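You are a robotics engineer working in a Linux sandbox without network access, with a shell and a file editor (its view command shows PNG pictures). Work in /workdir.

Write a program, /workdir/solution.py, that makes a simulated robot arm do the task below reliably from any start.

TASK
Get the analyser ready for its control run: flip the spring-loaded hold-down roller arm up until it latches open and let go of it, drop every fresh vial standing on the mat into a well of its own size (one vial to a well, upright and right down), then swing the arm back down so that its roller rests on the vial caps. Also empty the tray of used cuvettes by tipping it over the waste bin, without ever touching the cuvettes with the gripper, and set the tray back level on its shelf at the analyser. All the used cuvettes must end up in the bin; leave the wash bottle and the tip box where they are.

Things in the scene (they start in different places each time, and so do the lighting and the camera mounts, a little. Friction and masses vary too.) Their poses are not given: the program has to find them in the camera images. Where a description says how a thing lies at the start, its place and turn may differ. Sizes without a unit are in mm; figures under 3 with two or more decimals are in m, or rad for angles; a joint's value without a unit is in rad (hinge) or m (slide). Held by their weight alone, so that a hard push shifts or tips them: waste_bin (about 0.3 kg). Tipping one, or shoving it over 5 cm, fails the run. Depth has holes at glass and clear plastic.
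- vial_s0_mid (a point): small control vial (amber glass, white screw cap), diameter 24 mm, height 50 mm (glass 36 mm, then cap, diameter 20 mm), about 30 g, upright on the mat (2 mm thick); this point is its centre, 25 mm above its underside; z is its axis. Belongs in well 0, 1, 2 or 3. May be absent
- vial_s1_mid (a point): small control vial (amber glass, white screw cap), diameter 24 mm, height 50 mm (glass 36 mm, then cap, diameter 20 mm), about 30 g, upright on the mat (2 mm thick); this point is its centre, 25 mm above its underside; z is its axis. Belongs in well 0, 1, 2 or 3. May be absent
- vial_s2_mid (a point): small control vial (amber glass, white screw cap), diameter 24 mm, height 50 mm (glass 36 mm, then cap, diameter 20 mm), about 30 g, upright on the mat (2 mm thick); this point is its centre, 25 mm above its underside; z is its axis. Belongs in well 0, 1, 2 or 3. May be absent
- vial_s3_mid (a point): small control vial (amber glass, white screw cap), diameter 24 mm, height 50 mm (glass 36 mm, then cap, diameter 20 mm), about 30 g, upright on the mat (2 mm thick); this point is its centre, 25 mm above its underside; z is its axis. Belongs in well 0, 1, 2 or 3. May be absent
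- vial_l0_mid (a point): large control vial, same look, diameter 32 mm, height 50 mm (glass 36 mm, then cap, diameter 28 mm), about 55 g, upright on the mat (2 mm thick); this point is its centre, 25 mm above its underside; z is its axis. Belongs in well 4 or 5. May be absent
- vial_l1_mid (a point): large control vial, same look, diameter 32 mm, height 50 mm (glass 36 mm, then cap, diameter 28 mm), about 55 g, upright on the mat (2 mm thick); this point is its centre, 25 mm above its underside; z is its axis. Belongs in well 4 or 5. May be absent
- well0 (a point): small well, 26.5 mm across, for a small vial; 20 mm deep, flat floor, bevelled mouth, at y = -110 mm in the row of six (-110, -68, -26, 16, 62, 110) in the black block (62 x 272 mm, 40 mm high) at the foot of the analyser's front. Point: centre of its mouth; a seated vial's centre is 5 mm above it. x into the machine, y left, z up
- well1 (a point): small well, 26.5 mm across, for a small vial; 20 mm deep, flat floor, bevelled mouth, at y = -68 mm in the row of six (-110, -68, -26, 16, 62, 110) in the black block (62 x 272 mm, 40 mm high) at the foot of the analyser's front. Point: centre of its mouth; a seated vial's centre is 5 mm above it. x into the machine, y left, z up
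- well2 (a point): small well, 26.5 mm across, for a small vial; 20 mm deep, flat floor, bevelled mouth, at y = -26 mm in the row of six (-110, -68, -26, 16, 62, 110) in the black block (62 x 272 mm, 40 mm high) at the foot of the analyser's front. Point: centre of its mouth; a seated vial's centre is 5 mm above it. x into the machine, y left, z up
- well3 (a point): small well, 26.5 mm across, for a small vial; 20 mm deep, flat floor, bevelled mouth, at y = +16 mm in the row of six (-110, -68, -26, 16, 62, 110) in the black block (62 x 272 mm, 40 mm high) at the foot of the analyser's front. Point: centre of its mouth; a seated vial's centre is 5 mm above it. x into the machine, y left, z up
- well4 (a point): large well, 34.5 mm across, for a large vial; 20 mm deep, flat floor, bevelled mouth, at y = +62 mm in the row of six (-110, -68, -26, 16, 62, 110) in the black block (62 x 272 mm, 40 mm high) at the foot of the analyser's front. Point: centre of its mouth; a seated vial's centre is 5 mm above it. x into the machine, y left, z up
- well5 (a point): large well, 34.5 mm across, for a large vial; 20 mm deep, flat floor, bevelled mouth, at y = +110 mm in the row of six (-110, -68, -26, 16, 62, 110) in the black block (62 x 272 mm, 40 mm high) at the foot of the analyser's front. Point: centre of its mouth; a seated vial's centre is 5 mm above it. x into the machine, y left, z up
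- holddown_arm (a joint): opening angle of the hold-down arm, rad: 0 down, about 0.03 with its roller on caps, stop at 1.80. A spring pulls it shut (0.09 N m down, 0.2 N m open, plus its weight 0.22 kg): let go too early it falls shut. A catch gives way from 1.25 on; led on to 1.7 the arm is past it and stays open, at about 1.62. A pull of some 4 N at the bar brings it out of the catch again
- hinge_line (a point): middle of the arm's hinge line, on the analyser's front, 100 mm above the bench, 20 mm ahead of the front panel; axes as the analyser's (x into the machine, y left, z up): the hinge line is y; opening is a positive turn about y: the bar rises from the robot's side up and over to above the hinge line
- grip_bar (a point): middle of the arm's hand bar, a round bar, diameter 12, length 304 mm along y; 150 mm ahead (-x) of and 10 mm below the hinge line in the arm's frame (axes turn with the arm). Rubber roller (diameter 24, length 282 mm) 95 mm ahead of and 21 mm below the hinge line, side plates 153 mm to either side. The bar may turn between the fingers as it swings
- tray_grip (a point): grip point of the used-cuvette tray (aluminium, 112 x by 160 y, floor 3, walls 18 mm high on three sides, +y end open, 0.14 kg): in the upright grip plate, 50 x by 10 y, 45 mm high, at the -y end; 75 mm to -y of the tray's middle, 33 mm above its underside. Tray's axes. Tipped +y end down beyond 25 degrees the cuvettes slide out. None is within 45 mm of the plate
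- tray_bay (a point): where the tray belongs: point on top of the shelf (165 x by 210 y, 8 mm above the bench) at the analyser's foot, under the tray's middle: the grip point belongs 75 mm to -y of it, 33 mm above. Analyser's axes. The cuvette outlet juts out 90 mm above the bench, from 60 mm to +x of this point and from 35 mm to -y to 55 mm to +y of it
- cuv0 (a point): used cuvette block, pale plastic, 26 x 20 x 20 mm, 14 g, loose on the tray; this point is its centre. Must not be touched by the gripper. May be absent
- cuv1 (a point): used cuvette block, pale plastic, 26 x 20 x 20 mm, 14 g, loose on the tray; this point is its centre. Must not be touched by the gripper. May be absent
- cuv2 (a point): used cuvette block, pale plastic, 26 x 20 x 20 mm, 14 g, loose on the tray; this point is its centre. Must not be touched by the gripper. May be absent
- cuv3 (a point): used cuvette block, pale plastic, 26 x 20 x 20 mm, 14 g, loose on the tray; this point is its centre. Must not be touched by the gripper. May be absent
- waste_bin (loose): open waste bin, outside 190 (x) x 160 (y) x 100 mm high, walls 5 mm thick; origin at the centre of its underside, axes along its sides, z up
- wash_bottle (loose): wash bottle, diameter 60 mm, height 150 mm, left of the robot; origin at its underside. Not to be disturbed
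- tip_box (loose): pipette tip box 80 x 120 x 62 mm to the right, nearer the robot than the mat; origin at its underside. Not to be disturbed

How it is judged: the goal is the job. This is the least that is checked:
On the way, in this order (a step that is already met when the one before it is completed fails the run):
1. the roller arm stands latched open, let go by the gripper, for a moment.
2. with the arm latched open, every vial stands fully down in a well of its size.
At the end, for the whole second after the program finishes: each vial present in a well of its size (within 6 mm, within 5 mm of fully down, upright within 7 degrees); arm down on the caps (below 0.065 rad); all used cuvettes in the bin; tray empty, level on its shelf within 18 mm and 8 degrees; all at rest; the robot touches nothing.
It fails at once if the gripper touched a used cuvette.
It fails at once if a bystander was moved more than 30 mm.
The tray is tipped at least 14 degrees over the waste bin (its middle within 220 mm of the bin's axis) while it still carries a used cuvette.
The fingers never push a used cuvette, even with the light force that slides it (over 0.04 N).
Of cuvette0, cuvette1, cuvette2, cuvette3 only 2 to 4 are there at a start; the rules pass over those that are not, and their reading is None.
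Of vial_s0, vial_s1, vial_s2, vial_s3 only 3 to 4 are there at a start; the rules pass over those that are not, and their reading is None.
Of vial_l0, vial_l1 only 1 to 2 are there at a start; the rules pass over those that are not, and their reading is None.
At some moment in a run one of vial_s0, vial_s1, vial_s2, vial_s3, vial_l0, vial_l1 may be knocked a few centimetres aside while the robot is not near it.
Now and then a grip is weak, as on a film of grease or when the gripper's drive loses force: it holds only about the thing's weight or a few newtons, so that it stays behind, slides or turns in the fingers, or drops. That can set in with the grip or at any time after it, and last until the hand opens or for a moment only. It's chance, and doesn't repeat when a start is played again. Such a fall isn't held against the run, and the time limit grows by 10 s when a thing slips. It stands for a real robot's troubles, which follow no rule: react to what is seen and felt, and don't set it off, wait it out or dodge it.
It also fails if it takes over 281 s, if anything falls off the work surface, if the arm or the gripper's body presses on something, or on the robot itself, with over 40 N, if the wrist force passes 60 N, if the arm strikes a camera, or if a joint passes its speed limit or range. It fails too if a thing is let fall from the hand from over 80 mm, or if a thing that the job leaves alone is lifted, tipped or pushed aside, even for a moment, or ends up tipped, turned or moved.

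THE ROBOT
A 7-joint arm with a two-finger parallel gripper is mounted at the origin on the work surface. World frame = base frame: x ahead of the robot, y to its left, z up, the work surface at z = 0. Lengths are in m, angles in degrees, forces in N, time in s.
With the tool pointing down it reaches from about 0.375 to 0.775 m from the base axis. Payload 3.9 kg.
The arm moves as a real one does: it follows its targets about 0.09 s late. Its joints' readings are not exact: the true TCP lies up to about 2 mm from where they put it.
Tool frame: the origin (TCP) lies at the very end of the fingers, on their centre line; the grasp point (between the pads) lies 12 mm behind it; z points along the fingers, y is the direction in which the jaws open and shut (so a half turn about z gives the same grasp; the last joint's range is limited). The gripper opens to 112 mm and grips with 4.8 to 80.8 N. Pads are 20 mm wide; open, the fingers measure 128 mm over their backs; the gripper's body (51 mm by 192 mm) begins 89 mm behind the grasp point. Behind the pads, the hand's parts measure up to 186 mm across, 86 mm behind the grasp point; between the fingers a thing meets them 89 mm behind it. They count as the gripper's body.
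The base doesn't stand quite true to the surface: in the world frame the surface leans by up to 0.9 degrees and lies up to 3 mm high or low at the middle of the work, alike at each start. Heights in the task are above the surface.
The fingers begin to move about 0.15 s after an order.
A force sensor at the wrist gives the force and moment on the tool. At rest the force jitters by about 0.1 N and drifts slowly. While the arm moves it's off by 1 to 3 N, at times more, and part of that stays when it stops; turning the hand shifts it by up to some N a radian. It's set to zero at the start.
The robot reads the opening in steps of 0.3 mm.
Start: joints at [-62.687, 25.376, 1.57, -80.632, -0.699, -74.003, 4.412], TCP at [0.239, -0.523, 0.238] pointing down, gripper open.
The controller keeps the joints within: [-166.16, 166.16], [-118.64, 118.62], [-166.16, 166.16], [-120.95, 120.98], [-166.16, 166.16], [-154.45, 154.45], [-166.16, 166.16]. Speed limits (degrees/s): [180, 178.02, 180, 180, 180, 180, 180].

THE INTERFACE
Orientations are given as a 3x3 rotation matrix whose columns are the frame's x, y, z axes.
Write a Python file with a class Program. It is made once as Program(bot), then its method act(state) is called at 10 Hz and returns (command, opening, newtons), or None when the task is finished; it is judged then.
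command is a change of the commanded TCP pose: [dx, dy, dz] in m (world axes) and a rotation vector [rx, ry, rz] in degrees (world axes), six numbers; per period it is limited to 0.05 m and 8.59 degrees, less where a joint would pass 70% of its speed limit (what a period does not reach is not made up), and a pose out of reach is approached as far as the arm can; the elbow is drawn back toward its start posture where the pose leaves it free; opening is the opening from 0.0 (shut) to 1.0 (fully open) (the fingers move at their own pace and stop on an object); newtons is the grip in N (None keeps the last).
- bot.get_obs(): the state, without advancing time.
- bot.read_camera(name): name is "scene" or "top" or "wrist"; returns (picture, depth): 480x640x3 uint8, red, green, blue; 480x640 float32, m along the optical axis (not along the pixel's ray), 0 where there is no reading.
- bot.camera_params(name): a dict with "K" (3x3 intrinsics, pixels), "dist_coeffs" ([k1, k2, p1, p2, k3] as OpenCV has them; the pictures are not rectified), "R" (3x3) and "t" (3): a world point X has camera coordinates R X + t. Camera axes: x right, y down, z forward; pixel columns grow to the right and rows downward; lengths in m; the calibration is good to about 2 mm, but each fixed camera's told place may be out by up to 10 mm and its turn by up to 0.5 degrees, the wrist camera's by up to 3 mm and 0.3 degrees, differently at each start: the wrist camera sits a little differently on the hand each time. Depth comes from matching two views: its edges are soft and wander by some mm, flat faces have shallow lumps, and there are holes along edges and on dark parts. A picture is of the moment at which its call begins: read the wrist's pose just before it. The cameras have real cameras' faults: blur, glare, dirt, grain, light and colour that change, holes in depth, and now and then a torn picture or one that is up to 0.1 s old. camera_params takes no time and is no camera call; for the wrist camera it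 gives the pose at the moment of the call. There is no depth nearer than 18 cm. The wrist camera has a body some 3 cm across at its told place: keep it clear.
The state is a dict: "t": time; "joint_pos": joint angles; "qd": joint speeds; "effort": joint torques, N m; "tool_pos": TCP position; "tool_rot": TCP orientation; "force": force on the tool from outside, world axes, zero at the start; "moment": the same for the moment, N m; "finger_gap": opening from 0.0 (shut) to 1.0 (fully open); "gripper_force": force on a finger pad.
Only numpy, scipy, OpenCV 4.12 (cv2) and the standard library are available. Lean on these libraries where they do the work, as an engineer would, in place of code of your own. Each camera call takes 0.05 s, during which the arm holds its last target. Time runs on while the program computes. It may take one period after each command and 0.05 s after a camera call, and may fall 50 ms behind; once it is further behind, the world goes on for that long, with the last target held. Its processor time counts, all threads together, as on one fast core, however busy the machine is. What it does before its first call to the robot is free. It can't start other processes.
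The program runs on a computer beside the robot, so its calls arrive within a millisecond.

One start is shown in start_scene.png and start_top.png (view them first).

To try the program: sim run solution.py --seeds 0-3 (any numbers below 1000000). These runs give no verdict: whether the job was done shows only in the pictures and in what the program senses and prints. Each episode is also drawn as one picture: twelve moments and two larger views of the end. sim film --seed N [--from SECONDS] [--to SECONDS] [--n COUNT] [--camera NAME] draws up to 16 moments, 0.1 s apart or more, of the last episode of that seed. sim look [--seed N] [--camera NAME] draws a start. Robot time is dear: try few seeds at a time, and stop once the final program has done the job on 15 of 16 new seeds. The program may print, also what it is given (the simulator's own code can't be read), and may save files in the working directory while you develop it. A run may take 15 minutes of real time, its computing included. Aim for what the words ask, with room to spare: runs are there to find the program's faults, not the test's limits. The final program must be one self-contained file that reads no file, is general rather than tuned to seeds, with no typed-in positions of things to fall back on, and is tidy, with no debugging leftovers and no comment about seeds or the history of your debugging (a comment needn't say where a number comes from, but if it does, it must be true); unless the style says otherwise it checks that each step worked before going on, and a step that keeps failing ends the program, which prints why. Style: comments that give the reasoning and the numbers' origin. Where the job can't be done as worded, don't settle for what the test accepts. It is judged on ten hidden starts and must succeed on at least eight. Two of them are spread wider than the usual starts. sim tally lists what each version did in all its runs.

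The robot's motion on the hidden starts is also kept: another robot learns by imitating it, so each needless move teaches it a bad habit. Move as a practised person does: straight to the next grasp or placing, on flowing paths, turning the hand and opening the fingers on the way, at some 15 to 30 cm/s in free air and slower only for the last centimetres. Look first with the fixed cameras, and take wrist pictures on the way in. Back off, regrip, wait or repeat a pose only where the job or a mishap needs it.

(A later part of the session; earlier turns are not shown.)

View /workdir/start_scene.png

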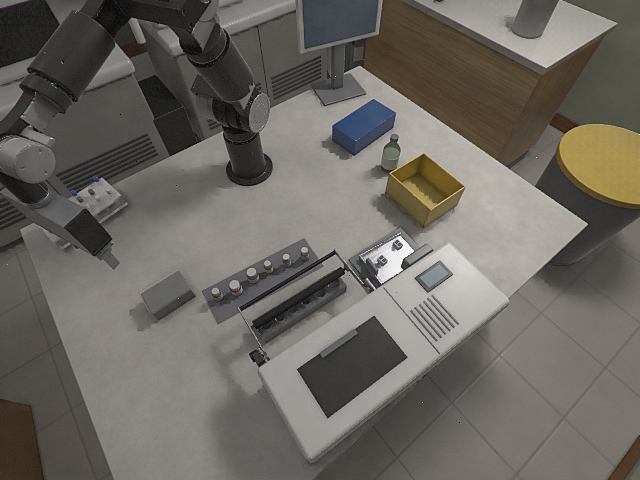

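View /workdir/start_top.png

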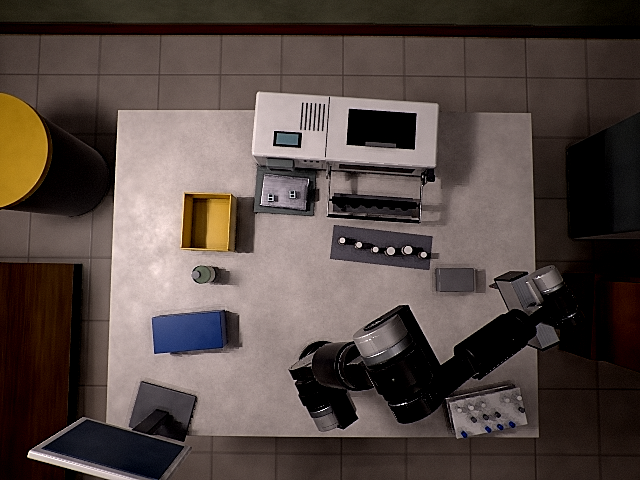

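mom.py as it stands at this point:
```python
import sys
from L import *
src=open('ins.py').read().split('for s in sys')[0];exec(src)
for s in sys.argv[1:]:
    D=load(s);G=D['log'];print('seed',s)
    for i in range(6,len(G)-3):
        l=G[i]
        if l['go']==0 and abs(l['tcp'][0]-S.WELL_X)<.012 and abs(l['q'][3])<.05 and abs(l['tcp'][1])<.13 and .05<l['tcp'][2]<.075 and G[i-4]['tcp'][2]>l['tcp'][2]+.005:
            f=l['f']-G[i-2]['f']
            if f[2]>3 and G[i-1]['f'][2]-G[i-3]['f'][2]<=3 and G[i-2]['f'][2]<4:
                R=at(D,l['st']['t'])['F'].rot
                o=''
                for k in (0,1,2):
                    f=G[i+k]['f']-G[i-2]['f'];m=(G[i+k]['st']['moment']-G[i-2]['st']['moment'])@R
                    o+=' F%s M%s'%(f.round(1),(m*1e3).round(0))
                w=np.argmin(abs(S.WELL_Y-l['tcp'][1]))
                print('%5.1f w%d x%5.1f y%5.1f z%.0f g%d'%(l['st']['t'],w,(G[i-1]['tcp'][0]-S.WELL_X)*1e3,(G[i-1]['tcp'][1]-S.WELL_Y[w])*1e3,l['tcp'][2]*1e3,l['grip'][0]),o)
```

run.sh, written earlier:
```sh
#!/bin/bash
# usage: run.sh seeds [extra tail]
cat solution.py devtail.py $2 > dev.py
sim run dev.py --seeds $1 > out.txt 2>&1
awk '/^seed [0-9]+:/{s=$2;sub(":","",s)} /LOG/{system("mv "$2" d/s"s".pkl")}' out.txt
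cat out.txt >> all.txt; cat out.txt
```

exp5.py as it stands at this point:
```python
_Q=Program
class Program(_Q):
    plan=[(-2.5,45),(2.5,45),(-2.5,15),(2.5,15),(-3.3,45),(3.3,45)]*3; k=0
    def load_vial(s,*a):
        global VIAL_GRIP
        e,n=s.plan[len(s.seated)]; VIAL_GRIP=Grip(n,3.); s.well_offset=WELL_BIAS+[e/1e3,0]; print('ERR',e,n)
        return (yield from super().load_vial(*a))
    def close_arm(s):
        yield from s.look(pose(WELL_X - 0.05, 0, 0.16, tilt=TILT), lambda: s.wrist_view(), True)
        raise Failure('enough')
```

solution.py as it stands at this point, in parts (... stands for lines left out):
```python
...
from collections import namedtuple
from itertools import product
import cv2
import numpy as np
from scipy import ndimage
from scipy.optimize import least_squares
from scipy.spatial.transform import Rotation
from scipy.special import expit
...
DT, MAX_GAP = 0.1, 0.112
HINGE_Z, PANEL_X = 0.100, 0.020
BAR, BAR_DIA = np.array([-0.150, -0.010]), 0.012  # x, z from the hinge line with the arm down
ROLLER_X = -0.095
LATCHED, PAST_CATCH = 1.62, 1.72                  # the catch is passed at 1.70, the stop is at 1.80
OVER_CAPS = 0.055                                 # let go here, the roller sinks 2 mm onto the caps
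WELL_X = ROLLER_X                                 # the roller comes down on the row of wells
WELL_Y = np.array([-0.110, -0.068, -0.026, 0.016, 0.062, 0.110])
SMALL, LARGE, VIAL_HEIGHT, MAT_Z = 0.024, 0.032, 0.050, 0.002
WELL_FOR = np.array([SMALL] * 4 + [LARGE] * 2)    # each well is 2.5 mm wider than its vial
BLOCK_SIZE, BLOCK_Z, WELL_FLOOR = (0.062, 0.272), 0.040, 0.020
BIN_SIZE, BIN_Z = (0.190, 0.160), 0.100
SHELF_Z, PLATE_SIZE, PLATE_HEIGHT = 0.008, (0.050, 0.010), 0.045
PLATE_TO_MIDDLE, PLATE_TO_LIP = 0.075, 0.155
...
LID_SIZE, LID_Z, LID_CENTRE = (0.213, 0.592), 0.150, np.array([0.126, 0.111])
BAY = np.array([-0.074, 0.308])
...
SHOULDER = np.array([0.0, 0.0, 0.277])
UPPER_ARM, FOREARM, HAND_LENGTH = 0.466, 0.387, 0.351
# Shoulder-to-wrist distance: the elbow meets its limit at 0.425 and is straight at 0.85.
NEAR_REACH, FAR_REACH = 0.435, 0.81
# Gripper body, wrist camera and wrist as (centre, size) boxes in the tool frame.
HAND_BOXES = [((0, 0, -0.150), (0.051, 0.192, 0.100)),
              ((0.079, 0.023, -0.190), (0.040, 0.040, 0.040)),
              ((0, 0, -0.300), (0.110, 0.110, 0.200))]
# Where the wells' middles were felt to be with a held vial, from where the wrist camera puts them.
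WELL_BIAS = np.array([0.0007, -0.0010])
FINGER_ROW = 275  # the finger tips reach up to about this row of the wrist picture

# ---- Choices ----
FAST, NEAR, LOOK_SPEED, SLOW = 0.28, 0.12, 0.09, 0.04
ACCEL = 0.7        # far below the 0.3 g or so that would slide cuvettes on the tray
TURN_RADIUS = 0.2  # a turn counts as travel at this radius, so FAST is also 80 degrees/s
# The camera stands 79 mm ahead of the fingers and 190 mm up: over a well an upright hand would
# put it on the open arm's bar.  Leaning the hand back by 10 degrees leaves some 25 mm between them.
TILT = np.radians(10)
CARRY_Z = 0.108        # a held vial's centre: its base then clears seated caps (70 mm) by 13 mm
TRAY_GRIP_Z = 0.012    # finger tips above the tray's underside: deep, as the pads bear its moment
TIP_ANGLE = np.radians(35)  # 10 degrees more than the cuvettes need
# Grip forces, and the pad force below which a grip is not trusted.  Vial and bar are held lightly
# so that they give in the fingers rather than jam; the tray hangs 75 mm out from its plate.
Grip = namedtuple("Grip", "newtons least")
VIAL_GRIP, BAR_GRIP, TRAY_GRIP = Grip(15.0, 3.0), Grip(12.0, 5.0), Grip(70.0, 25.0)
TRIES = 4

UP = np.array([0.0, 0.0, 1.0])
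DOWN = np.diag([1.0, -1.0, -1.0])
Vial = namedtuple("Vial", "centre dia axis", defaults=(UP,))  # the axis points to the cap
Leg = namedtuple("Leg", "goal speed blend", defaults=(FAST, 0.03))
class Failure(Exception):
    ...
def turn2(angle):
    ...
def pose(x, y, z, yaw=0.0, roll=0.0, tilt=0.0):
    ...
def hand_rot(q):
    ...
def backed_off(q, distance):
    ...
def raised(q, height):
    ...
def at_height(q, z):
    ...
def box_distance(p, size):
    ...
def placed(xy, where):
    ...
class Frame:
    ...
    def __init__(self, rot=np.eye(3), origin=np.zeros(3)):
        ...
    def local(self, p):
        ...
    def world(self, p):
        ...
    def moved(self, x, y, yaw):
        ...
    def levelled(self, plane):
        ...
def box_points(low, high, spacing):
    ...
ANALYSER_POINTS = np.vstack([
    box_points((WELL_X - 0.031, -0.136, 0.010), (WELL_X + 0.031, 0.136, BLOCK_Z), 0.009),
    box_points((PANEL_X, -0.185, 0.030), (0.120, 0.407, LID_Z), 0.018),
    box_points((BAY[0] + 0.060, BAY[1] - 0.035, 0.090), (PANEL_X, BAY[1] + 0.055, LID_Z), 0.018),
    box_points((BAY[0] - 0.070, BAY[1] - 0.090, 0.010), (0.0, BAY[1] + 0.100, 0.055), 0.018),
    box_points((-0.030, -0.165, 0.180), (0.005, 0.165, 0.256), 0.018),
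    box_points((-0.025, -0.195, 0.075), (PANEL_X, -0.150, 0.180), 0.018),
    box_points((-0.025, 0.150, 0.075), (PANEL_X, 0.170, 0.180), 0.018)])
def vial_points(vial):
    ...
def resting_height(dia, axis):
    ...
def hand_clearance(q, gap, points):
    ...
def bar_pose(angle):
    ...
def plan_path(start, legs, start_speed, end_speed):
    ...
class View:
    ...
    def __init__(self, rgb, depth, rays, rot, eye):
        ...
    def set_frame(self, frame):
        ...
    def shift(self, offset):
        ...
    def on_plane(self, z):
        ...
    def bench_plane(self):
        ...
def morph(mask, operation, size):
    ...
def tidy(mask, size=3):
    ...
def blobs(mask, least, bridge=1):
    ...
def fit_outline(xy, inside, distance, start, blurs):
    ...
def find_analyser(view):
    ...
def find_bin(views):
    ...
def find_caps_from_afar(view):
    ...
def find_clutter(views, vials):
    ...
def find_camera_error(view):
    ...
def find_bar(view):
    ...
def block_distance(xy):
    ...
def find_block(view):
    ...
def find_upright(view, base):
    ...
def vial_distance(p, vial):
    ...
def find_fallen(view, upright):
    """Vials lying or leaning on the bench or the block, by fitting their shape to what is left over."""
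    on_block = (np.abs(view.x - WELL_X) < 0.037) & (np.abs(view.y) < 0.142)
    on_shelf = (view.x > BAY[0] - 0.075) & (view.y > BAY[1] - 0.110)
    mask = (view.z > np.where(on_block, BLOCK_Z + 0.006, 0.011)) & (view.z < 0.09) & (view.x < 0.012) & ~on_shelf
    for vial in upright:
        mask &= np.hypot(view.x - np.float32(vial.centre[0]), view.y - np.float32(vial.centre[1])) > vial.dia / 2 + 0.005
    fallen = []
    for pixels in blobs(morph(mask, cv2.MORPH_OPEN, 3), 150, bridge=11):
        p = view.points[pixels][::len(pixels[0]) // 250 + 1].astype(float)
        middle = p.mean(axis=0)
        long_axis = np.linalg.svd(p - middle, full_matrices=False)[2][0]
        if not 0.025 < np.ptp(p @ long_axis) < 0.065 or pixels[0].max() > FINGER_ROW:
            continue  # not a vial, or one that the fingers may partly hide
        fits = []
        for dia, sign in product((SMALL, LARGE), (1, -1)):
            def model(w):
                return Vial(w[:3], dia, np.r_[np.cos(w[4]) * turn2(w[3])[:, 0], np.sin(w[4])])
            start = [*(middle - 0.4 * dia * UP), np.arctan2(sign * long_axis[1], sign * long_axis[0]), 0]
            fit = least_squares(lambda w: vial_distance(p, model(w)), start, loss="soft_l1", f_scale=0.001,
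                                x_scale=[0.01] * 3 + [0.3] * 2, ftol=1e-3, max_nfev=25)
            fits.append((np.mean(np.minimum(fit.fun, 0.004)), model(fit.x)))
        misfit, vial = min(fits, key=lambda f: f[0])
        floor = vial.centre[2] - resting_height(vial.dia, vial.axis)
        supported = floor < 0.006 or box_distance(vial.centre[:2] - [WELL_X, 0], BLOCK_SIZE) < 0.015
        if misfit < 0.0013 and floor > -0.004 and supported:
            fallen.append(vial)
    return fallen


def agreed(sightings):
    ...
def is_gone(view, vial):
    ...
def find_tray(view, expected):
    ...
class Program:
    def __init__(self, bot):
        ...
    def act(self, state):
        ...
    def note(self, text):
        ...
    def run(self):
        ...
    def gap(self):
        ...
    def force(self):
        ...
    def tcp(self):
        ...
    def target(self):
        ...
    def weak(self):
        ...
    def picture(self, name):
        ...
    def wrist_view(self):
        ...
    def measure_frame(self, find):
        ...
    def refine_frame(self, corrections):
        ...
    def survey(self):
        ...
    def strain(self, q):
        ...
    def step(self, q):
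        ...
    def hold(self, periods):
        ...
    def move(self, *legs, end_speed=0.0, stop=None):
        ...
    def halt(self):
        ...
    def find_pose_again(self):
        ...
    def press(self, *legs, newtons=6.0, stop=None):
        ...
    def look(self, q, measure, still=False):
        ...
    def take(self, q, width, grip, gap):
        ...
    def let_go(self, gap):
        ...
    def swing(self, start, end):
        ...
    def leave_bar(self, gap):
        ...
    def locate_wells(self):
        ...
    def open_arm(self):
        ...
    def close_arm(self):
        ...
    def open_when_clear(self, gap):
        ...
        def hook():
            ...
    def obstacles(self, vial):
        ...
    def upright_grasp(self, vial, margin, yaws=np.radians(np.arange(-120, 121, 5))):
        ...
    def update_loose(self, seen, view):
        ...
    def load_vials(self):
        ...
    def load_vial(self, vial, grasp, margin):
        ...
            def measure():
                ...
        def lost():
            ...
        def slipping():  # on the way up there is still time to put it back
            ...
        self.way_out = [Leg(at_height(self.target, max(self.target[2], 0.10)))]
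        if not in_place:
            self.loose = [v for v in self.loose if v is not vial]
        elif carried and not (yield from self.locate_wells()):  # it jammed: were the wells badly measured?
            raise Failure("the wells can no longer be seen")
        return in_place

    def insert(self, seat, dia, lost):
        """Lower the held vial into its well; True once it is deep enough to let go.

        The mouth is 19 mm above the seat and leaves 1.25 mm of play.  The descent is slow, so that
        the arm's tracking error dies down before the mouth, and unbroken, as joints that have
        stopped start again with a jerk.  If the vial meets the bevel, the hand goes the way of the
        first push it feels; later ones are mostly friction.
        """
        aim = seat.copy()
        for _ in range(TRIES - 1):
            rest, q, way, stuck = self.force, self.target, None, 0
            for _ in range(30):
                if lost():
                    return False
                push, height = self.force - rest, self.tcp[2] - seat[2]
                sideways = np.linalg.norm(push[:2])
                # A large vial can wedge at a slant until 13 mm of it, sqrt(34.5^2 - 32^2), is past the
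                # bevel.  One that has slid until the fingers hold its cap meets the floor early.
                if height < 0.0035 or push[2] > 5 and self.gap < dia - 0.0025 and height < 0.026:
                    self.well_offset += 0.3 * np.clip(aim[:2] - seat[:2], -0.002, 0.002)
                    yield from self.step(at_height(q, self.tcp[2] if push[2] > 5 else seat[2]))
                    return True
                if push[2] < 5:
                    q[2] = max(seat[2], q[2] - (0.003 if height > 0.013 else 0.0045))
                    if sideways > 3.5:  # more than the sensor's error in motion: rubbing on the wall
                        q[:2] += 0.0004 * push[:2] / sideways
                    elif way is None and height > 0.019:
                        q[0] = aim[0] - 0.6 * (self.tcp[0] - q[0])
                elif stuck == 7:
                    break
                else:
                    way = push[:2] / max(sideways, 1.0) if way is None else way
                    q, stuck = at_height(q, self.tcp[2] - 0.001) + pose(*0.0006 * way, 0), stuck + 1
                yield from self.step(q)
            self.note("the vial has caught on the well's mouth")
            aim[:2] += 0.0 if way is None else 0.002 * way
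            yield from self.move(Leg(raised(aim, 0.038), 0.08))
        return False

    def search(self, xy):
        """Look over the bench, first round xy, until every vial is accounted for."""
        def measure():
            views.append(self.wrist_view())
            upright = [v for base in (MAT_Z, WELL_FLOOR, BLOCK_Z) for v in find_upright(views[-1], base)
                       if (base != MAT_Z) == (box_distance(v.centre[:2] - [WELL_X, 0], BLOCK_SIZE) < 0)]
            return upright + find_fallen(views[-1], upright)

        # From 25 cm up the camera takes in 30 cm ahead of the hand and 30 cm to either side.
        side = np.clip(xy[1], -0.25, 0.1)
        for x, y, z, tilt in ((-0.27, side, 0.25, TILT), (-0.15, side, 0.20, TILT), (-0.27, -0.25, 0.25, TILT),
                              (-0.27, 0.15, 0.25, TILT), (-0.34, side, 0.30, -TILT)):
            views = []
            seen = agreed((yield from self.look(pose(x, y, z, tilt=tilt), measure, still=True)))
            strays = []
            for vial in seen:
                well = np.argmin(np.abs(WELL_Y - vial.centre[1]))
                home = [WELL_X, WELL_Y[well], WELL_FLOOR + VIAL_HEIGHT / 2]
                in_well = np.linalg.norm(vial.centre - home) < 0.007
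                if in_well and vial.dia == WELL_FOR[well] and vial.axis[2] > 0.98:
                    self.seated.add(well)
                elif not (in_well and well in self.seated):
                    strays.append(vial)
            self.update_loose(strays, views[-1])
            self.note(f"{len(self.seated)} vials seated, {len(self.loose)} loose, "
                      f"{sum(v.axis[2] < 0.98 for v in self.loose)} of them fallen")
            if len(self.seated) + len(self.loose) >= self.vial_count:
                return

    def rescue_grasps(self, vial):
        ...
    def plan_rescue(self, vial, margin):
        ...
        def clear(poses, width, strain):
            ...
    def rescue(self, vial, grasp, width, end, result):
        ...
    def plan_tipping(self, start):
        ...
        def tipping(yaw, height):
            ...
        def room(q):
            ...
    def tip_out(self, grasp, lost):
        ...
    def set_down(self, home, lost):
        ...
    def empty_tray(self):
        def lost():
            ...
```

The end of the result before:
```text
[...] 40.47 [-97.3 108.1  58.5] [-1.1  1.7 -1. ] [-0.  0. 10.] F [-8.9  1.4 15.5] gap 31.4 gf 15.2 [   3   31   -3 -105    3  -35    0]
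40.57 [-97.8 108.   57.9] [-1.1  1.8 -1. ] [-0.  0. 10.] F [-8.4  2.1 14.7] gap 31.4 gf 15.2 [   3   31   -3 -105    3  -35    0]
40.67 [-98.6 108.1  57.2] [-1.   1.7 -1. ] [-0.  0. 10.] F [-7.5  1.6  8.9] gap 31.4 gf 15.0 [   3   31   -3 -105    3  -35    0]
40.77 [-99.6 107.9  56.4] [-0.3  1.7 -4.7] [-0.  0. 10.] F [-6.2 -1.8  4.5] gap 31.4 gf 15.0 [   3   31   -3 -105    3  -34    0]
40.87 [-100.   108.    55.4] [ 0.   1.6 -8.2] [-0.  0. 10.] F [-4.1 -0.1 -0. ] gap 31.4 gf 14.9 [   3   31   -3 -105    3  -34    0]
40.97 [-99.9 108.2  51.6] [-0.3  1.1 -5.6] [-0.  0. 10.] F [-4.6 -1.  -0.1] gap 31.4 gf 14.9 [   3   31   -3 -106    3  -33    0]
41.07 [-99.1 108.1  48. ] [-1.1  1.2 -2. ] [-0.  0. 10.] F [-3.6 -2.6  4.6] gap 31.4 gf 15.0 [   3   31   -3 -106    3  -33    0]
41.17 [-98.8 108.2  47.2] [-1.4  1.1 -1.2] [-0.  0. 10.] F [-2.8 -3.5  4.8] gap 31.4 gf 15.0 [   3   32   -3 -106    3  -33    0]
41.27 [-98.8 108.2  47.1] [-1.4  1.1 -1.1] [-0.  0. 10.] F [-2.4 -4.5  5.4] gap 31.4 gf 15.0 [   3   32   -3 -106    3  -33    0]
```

```bash
cd /workdir && cat > e2.py <<'E'
exec(open('ed.py').read())
span("# Where the wells' middles","FINGER_ROW",'''# Aim at the wells this far off their measured place: the middle of the range of aims with which
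# a held vial was found to go in without touching.
WELL_BIAS = np.array([0.0004, -0.0007])
''')
span("# Grip forces, and the pad","Grip = named",'''# Grip forces, and the pad force below which a grip is not trusted.  A vial must not tilt between the
# pads if it meets a well's rim; the bar must turn between them; the tray hangs 75 mm out from its plate.
''')
rep("Grip(15.0, 3.0)","Grip(40.0, 3.0)")
span("    def insert(self","    def search(self",'''    def insert(self, seat, dia, lost):
        """Lower the held vial into its well; True once it is deep enough to let go.

        The mouth is 19 mm above the seat and leaves 1.25 mm of play.  The descent is slow, so that
        the arm's tracking error dies down before the mouth, and unbroken, as joints that have
        stopped start again with a jerk.  The hand goes the way the well pushes it.
        """
        outward = (seat[:3] - self.frame.local(SHOULDER))[:2]
        outward /= np.linalg.norm(outward)
        aim = seat.copy()
        for _ in range(TRIES):
            rest, q, pushes = self.force, self.target, []
            for _ in range(25):
                if lost():
                    return False
                push, height = self.force - rest, self.tcp[2] - seat[2]
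                # Under load the arm gives outward; friction against that was measured at 0.15 of the load.
                way = push[:2] + 0.15 * push[2] * outward
                way /= max(np.linalg.norm(way), 1.0)
                # A large vial can tip and wedge until sqrt(34.5^2 - 32^2) = 13 mm of it is past the
                # bevel.  One that has slid until the fingers hold its cap meets the floor early.
                if height < 0.004 or push[2] > 5 and self.gap < dia - 0.0025 and height < 0.026:
                    self.well_offset += 0.4 * np.clip(aim[:2] - seat[:2], -0.002, 0.002)
                    yield from self.step(at_height(q, self.tcp[2] if push[2] > 5 else seat[2] + 0.001))
                    return True
                if push[2] < 5:
                    q[2] = max(seat[2], q[2] - (0.003 if height > 0.017 else 0.0045))
                    if np.linalg.norm(push[:2]) > 3.5:  # more than the sensor's error in motion: rubbing on the wall
                        q[:2] += 0.0004 * way
                else:
                    pushes.append(way)
                    if height > 0.016 and (push[2] > 20 or len(pushes) > 4):  # standing on the rim
                        break
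                    q = at_height(q, self.tcp[2] - 0.0005) + pose(*0.0007 * way, 0)
                yield from self.step(q)
            self.note("the vial has caught on the well's mouth")
            if pushes:
                aim[:2] += 0.0018 * pushes[0]  # later pushes are mostly friction
            yield from self.step(at_height(q, self.tcp[2] + 0.004))
            yield from self.move(Leg(raised(aim, 0.038), 0.08))
        return False

''')
save()
E
python3 e2.py; sed -i 's/plan=.*; k=0/plan=[(-2.2,0),(2.2,0),(0,2.2),(0,-2.2),(-3.2,1),(3.2,-1)]*3/; s/VIAL_GRIP=Grip(n,3.); //; s#\[e/1e3,0\]#[e/1e3,n/1e3]#' exp5.py; ./run.sh 6,7 exp5.py; python3 ins.py 6 7;python3 mom.py 6 7
```

```text
seed 6: ran (99.87 s, 0.12 s of it while the program computed)
  peaks (forces smoothed over 0.04 s; joint_speed as a share of its limit): {'wrist_N': 46.92, 'joint_speed': 0.53}
  printed:
    LOG d/r451786575.pkl
      0.0 s  found the analyser, the bin and 6 vials
      9.1 s  the arm is latched open
    ERR -2.2 0
     14.5 s  the vial has caught on the well's mouth
     16.2 s  vial in well 1
    ERR 2.2 0
     21.5 s  the vial has caught on the well's mouth
     23.2 s  vial in well 0
    ERR 0 2.2
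     28.7 s  the vial has caught on the well's mouth
     30.0 s  the vial has caught on the well's mouth
     31.3 s  the vial has caught on the well's mouth
     32.6 s  the vial has caught on the well's mouth
     33.3 s  putting the vial back to take it afresh
     35.5 s  the vial stayed behind
    ERR 0 2.2
     42.6 s  the vial has caught on the well's mouth
     43.8 s  the vial has caught on the well's mouth
     45.0 s  the vial has caught on the well's mouth
     46.2 s  the vial has caught on the well's mouth
     46.9 s  putting the vial back to take it afresh
     49.1 s  the vial stayed behind
    ERR 0 2.2
     56.2 s  the vial has caught on the well's mouth
     57.4 s  the vial has caught on the well's mouth
     58.6 s  the vial has caught on the well's mouth
     59.8 s  the vial has caught on the well's mouth
     60.5 s  putting the vial back to take it afresh
     62.7 s  the vial stayed behind
    ERR 0 2.2
     69.8 s  the vial has caught on the well's mouth
     71.5 s  vial in well 2
    ERR 0 -2.2
     78.4 s  vial in well 4
    ERR -3.2 1
     86.8 s  vial in well 5
    ERR 3.2 -1
     93.8 s  the vial has caught on the well's mouth
     95.1 s  the vial has caught on the well's mouth
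     96.8 s  vial in well 3
     98.5 s  stopped: enough
seed 7: ran (133.74 s, 0.09 s of it while the program computed)
  peaks (forces smoothed over 0.04 s; joint_speed as a share of its limit): {'wrist_N': 46.7, 'joint_speed': 0.69}
  printed:
    LOG d/r451786992.pkl
      0.0 s  found the analyser, the bin and 6 vials
      9.0 s  the arm is latched open
    ERR -2.2 0
     14.5 s  the vial has caught on the well's mouth
     16.4 s  vial in well 4
    ERR 2.2 0
     21.7 s  the vial has caught on the well's mouth
     23.4 s  vial in well 1
    ERR 0 2.2
     28.7 s  the vial has caught on the well's mouth
     29.9 s  the vial has caught on the well's mouth
     31.1 s  the vial has caught on the well's mouth
     32.3 s  the vial has caught on the well's mouth
     33.0 s  putting the vial back to take it afresh
     34.9 s  the vial stayed behind
    ERR 0 2.2
     38.0 s  a vial has been moved
    ERR 0 2.2
     42.9 s  the vial has caught on the well's mouth
     44.1 s  the vial has caught on the well's mouth
     45.3 s  the vial has caught on the well's mouth
     46.5 s  the vial has caught on the well's mouth
     47.2 s  putting the vial back to take it afresh
     49.7 s  the vial stayed behind
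    ERR 0 2.2
     56.9 s  the vial has caught on the well's mouth
     58.6 s  vial in well 5
    ERR 0 -2.2
     66.5 s  the vial has caught on the well's mouth
     69.6 s  the vial has caught on the well's mouth
     72.7 s  the vial has caught on the well's mouth
     75.8 s  the vial has caught on the well's mouth
     76.7 s  putting the vial back to take it afresh
     78.8 s  the vial stayed behind
    ERR 0 -2.2
     86.4 s  vial in well 0
    ERR -3.2 1
     93.0 s  vial in well 2
     95.6 s  5 vials seated, 0 loose, 0 of them fallen
     97.1 s  5 vials seated, 0 loose, 0 of them fallen
     98.5 s  5 vials seated, 0 loose, 0 of them fallen
    101.0 s  5 vials seated, 0 loose, 0 of them fallen
    103.4 s  5 vials seated, 1 loose, 1 of them fallen
    103.4 s  picking up a stray vial
    113.1 s  5 vials seated, 1 loose, 1 of them fallen
    113.1 s  picking up a stray vial
    ERR 3.2 -1
    127.9 s  the vial has caught on the well's mouth
    129.1 s  the vial has caught on the well's mouth
    130.7 s  vial in well 3
    132.4 s  stopped: enough
seed 6 drawn, picture: /workdir/pics/film_35_6.png
seed 7 drawn, picture: /workdir/pics/film_35_7.png
2 run
seed 6
 t 13.7 w1 yaw  45 ah  0.6 gz 27.1 trk x [1.3 1.  0.6 0.3] vial@mouth x -1.5 y -1.0 contact z65 F[ 0.  2. 13.] end z47 x0.1 y-0.5
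 t 21.0 w0 yaw  -0 ah  0.2 gz 27.0 trk x [1.4 1.2 0.7 0.4] vial@mouth x  3.0 y -0.9 contact z65 F[-9.  4. 28.] end z46 x0.9 y-0.3
 t 28.1 w2 yaw  -0 ah  0.2 gz 27.0 trk x [0.9 1.  0.7 0.5] vial@mouth x  0.9 y  1.5 contact z62 F[-6.  2. 28.] end z98 x-3.3 y2.0
 t 42.1 w2 yaw  -0 ah  0.2 gz 27.0 trk x [1.  1.  0.7 0.4] vial@mouth x  0.8 y  1.2 contact z65 F[-3.  1. 21.] end z98 x-3.0 y1.9
 t 55.7 w2 yaw  -0 ah  0.2 gz 27.0 trk x [1.  1.  0.6 0.4] vial@mouth x  0.8 y  1.2 contact z65 F[-3.  1. 22.] end z98 x-2.8 y2.5
 t 69.3 w2 yaw  -0 ah  0.2 gz 27.0 trk x [1.  1.  0.6 0.4] vial@mouth x  0.8 y  1.2 contact z65 F[-4.  2. 22.] end z47 x-0.7 y0.1
 t 77.2 w4 yaw  -0 ah -0.3 gz 26.9 trk x [0.8 0.9 0.6 0.4] vial@mouth x  0.8 y -3.2 contact z62 F[-5.  5. 26.] end z47 x0.2 y-2.6
 t 85.5 w5 yaw -20 ah -0.1 gz 26.7 trk x [0.9 0.9 0.6 0.4] vial@mouth x -2.4 y -0.1 contact z63 F[-1.  0. 20.] end z47 x-1.1 y-0.5
 t 93.2 w3 yaw  -0 ah  0.2 gz 26.6 trk x [0.3 0.5 0.3 0.2] vial@mouth x  3.8 y -3.0 contact z63 F[-13.   4.  43.] end z46 x0.0 y-0.0
seed 7
 t 13.7 w4 yaw  50 ah  0.7 gz 27.0 trk x [1.1 0.9 0.6 0.3] vial@mouth x -1.5 y -1.1 contact z65 F[1. 1. 9.] end z46 x0.1 y-0.2
 t 21.3 w1 yaw  10 ah  0.3 gz 27.0 trk x [1.4 1.1 0.6 0.4] vial@mouth x  3.0 y -1.0 contact z66 F[-6.  3. 25.] end z46 x0.7 y-0.3
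 t 28.2 w0 yaw  -0 ah  0.2 gz 27.0 trk x [1.7 1.5 0.9 0.5] vial@mouth x  0.9 y  1.5 contact z66 F[-6.  4. 27.] end z100 x-5.0 y6.0
 t 42.4 w5 yaw  -0 ah  0.1 gz 26.9 trk x [0.7 0.7 0.6 0.4] vial@mouth x  0.8 y  1.7 contact z65 F[-9.  2. 34.] end z99 x-4.2 y-4.7
 t 56.4 w5 yaw  -0 ah  0.1 gz 26.9 trk x [0.8 0.8 0.5 0.4] vial@mouth x  0.8 y  0.8 contact z65 F[-8. -2. 35.] end z47 x-1.0 y-0.8
 t 64.1 w0 yaw  -0 ah -0.6 gz 26.8 trk x [0.6 0.9 0.9 1. ] vial@mouth x  1.4 y -1.7 contact z51 F[-10.   9.  45.] end z98 x-2.3 y-1.4
 t 85.4 w0 yaw  -0 ah -0.1 gz 26.9 trk x [0.5 0.8 0.8 0.7] vial@mouth x  1.1 y -2.4 clean end z46 x0.2 y-3.2
 t 91.6 w2 yaw  -0 ah -0.7 gz 26.9 trk x [0.4 0.5 0.3 0.2] vial@mouth x -2.6 y -0.5 contact z65 F[ 0.  3. 15.] end z47 x-0.4 y-0.6
 t127.4 w3 yaw  -0 ah  0.5 gz 26.1 trk x [ 0.7  0.5  0.2 -0. ] vial@mouth x  3.6 y -2.0 contact z65 F[-8.  3. 29.] end z46 x-0.5 y-0.8
seed 6
 14.1 w1 x -2.1 y -1.0 z65 g40  F[ 0.5  2.6 13.5] M[ 502. -524.   62.] F[ 0.9  3.  15.9] M[ 557. -662.   56.] F[ 0.6  2.2 15.6] M[ 415. -621.   47.]
 21.5 w0 x  2.8 y -0.9 z65 g40  F[-8.7  3.6 27.8] M[1060.  724.  231.] F[-9.7  4.8 23.6] M[902. 638. 164.] F[-0.2  0.1 -0.6] M[ 28. -17.  16.]
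 28.7 w2 x  0.5 y  1.2 z62 g40  F[-6.   2.6 28. ] M[902. 176. 138.] F[-4.1 -1.6 24.1] M[-264.   13.  -73.] F[ 1.   0.7 -0.6] M[ -12. -128.    2.]
 30.0 w2 x -1.5 y  0.4 z62 g40  F[-1.1  4.3 20.4] M[1030. -413.  105.] F[ 2.  -0.6  1.3] M[-257. -214.  -46.] F[ 4.3 -8.8 -4.1] M[-2377. -1146.  -387.]
 31.3 w2 x -0.4 y  2.8 z62 g40  F[-8.5  3.  35.7] M[1003.  389.  159.] F[-6.7  3.2 34.4] M[1048.  194.  139.] F[-0.8 -0.8 -0.4] M[-12.   2.  -5.]
 32.6 w2 x -2.3 y  2.7 z62 g40  F[-7.6  3.  33.6] M[942. 293. 125.] F[-6.4  1.9 32.5] M[842. 162. 113.] F[ 0.6  0.4 -1. ] M[-25. -16.   8.]
 42.6 w2 x  0.6 y  1.2 z65 g40  F[-3.3  1.1 21.1] M[567. -23. 114.] F[-0.1 -3.3 -0.9] M[-713.  250. -107.] F[ 2.7 -9.3 -4.1] M[-2305.  -525.  -361.]
 43.8 w2 x  0.0 y  1.6 z65 g40  F[-3.8  1.7 24.9] M[725. -83. 133.] F[-0.6 -6.1  0.9] M[-1614.   278.  -250.] F[ 3.3 -9.5 -2.6] M[-2286.  -729.  -332.]
 45.0 w2 x -0.9 y  4.5 z65 g40  F[-8.1  0.7 34.3] M[418. 343.  82.] F[-7.3  0.5 32.8] M[427. 284.  69.] F[-0.4 -0.5 -0. ] M[-43.  -0.  -4.]
 46.2 w2 x -3.1 y  2.2 z65 g40  F[-2.8  2.5 24.5] M[ 976. -330.  115.] F[-1.5  0.1 21.8] M[ 271. -486.  -12.] F[-0.4 -0.1 -1.1] M[-9. 52. -8.]
 56.2 w2 x  0.6 y  1.2 z65 g40  F[-3.3  0.8 21.7] M[ 631. -112.  106.] F[-1.  -4.5 -0.5] M[-865.  347. -115.] F[  2.6 -10.4  -3.9] M[-2407.  -577.  -362.]
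 57.4 w2 x -0.5 y  1.6 z65 g40  F[-1.6  1.7 21.4] M[ 679. -324.   55.] F[-0.3 -6.2 -1.4] M[-1366.   261.  -234.] F[ 3.2 -9.4 -3. ] M[-2169.  -667.  -348.]
 58.6 w2 x  1.0 y  5.3 z65 g40  F[-9.   0.8 36.8] M[348. 582.  71.] F[-8.6  0.3 34.4] M[383. 568.  64.] F[-0.2 -0.9 -0.8] M[-72.   8. -29.]
 59.8 w2 x -1.3 y  3.4 z65 g40  F[-5.8  3.6 31.3] M[1182.   29.  208.] F[-4.6  3.3 30. ] M[1192.  -67.  199.] F[0.6 0.5 0. ] M[ -1. -11.  16.]
 69.8 w2 x  0.6 y  1.2 z65 g40  F[-3.9  1.1 22. ] M[562.  34. 111.] F[-1.8 -3.2  2. ] M[-740.  369. -100.] F[ 2.1 -9.1 -3. ] M[-2222.  -503.  -355.]
 77.8 w4 x  1.0 y -3.1 z62 g40  F[-5.4  4.4 25.4] M[573. 307. 106.] F[0.3 3.6 1.1] M[777.  86. 157.] F[-0.3  4.2  2.1] M[1072.   29.  197.]
 86.1 w5 x -2.4 y -0.0 z63 g40  F[-1.  -0.4 18.7] M[ 238. -522.  -30.] F[ 1.  -0.5 17.1] M[ -38. -864.  -65.] F[-1.6 -0.6 -2.7] M[-73. 143.  -1.]
 86.5 w5 x -1.6 y -0.7 z57 g40  F[ 2.2 -0.5  3.4] M[-191. -542.  -58.] F[1.  0.3 2.4] M[ -90. -255.  -43.] F[ 1.6 -0.8  2.3] M[-252. -367.  -70.]
 93.8 w3 x  3.5 y -3.0 z63 g40  F[-12.7   4.5  43.4] M[ 974. 1145.  165.] F[-11.4   4.2  40.7] M[972. 972. 161.] F[-0.1  0.2  0.2] M[-7. -2. -7.]
 95.0 w3 x  2.3 y -1.7 z63 g40  F[-5.7  1.8 17.5] M[303. 462.  39.] F[-6.8  2.  22.4] M[202. 616.  32.] F[-5.7  1.6 18.2] M[190. 490.  28.]
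seed 7
 14.1 w4 x -2.2 y -1.1 z65 g40  F[1.1 1.2 8.9] M[ 269. -499.   46.] F[ 0.6  0.6 11.7] M[ 196. -462.   40.] F[ 0.4 -0.3 11.4] M[  -7. -425.    9.]
 15.7 w4 x -1.0 y  0.5 z64 g40  F[ 0.  -0.8  7.6] M[ -38. -406.  -30.] F[ 0.4 -1.  -1.3] M[-245. -147.  -46.] F[-0.1 -0.6  0.4] M[-153. -106.  -28.]
 21.7 w1 x  2.7 y -1.0 z66 g40  F[-6.4  2.5 25.2] M[692. 227. 123.] F[-6.3  4.2 30.8] M[1079.   57.  188.] F[-0.4  0.1 -0.7] M[ 22.   2. -11.]
 28.7 w0 x  0.7 y  1.5 z66 g40  F[-5.7  3.8 25.9] M[1254.  217.  230.] F[-1.2  0.7 19.5] M[ 360. -391.   20.] F[-0.4 -0.  -1. ] M[ 5. 69.  4.]
 29.9 w0 x -0.5 y  2.4 z66 g40  F[-5.8  4.  29.4] M[1315.   94.  181.] F[-4.7  4.5 30. ] M[1442.  -58.  192.] F[0.2 0.3 0.1] M[ -8. -16.  -8.]
 31.1 w0 x -1.9 y  3.5 z66 g40  F[-4.   2.1 27.5] M[ 790. -269.   74.] F[-3.1  3.  28.8] M[1097. -484.  127.] F[-0.5  0.6  0.2] M[27.  9. -4.]
 32.3 w0 x -1.8 y  4.8 z66 g40  F[-7.5  4.7 32.6] M[1423.  325.  241.] F[-3.7  0.5 29.1] M[ 385. -364.   35.] F[-0.5  0.2 -0.2] M[-30.  57.  -0.]
 42.9 w5 x  0.7 y  1.7 z65 g40  F[-9.3  1.7 33.1] M[945. 634. 185.] F[-4.  -0.3 23.9] M[ 229. -223.   42.] F[ 1.  -0.3 -0.6] M[ 25. -30.   2.]
 44.1 w5 x -0.8 y  1.4 z65 g40  F[-7.4  1.5 32.6] M[805. 377. 132.] F[-3.6  0.5 28.3] M[ 464. -296.  -44.] F[-0.7  0.3  1. ] M[ 9.  6. -8.]
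 45.3 w5 x -2.4 y  2.3 z65 g40  F[-6.7 -0.5 33.1] M[128. 317.  17.] F[-1.3  1.5 24.7] M[ 624. -602.   28.] F[ 0.2  0.1 -0.6] M[ 28. -34. -13.]
 46.5 w5 x -3.9 y  2.3 z65 g40  F[-6.4 -1.6 31.7] M[-46. 270. -24.] F[-5.3  1.  29.4] M[671. 144.  89.] F[-0.3 -0.  -0.2] M[24.  1. 12.]
 56.9 w5 x  0.7 y  0.8 z65 g40  F[-8.6 -1.5 33.4] M[-97. 564.  24.] F[-8.2 -1.9 32.5] M[-260.  617.  -14.] F[ 0.2 -0.1 -0.6] M[-36. -11.   7.]
 65.0 w0 x  1.4 y -2.8 z51 g40  F[-9.7  8.8 44.1] M[2170.  558.  371.] F[-10.8   7.1  44.5] M[1787.  726.  305.] F[-10.8   7.2  44.7] M[1807.  719.  302.]
 68.3 w0 x  0.5 y -2.0 z51 g40  F[-9.7  6.8 39.1] M[1273.  534.  195.] F[-8.9  4.8 37.3] M[1196.  537.  197.] F[-8.7  5.  37.3] M[1222.  520.  199.]
 70.8 w0 x  0.5 y -0.9 z71 g40  F[ 1.5  2.4 12. ] M[ 627. -901.   58.] F[-2.2  0.4 -1.9] M[ 15. 191.  18.] F[-0.8  0.6 -0. ] M[-6. 33.  4.]
 71.1 w0 x  0.8 y -0.7 z68 g40  F[ 3.1 -1.3  3. ] M[-203. -526.  -34.] F[ 2.7 -1.2  2.8] M[-214. -544.  -47.] F[ 3.7 -1.2  2.8] M[-242. -596.  -43.]
 71.6 w0 x  0.0 y -0.4 z51 g40  F[-10.5   3.4  42.8] M[957. 493. 157.] F[-10.6   4.4  41.5] M[1239.  672.  200.] F[-9.5  3.8 35.6] M[1105.  686.  165.]
 73.9 w0 x  4.0 y  0.4 z72 g40  F[-0.  -0.4  4.1] M[-19. -38. -10.] F[ 0.7 -1.1  1.2] M[-247.   62.  -31.] F[ 0.2 -3.2  1.7] M[-753.   -0. -105.]
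 74.5 w0 x  1.3 y -0.0 z52 g40  F[-11.1   6.4  45.3] M[1551.  677.  258.] F[-10.7   7.1  45.1] M[1774.  649.  283.] F[-9.4  6.7 36.3] M[1626.  637.  265.]
 92.1 w2 x -1.9 y -0.5 z65 g40  F[-0.3  2.3 14.6] M[ 643. -530.   71.] F[-0.9  0.6 13.3] M[ 103. -456.    8.] F[-0.2  1.3 11.4] M[ 305. -510.   44.]
127.9 w3 x  3.0 y -2.0 z65 g40  F[-8.2  2.8 28.8] M[632. 406.  99.] F[-8.3  4.8 34.1] M[1074.  297.  200.] F[-0.6 -0.  -0.6] M[ -8.  23. -10.]
129.1 w3 x  1.5 y -1.5 z64 g40  F[-9.6  2.2 29.5] M[500. 386. 134.] F[-6.9  2.9 35.6] M[ 733. -237.  174.] F[-1.2  0.2  0.1] M[ 31.  45. -15.]
```

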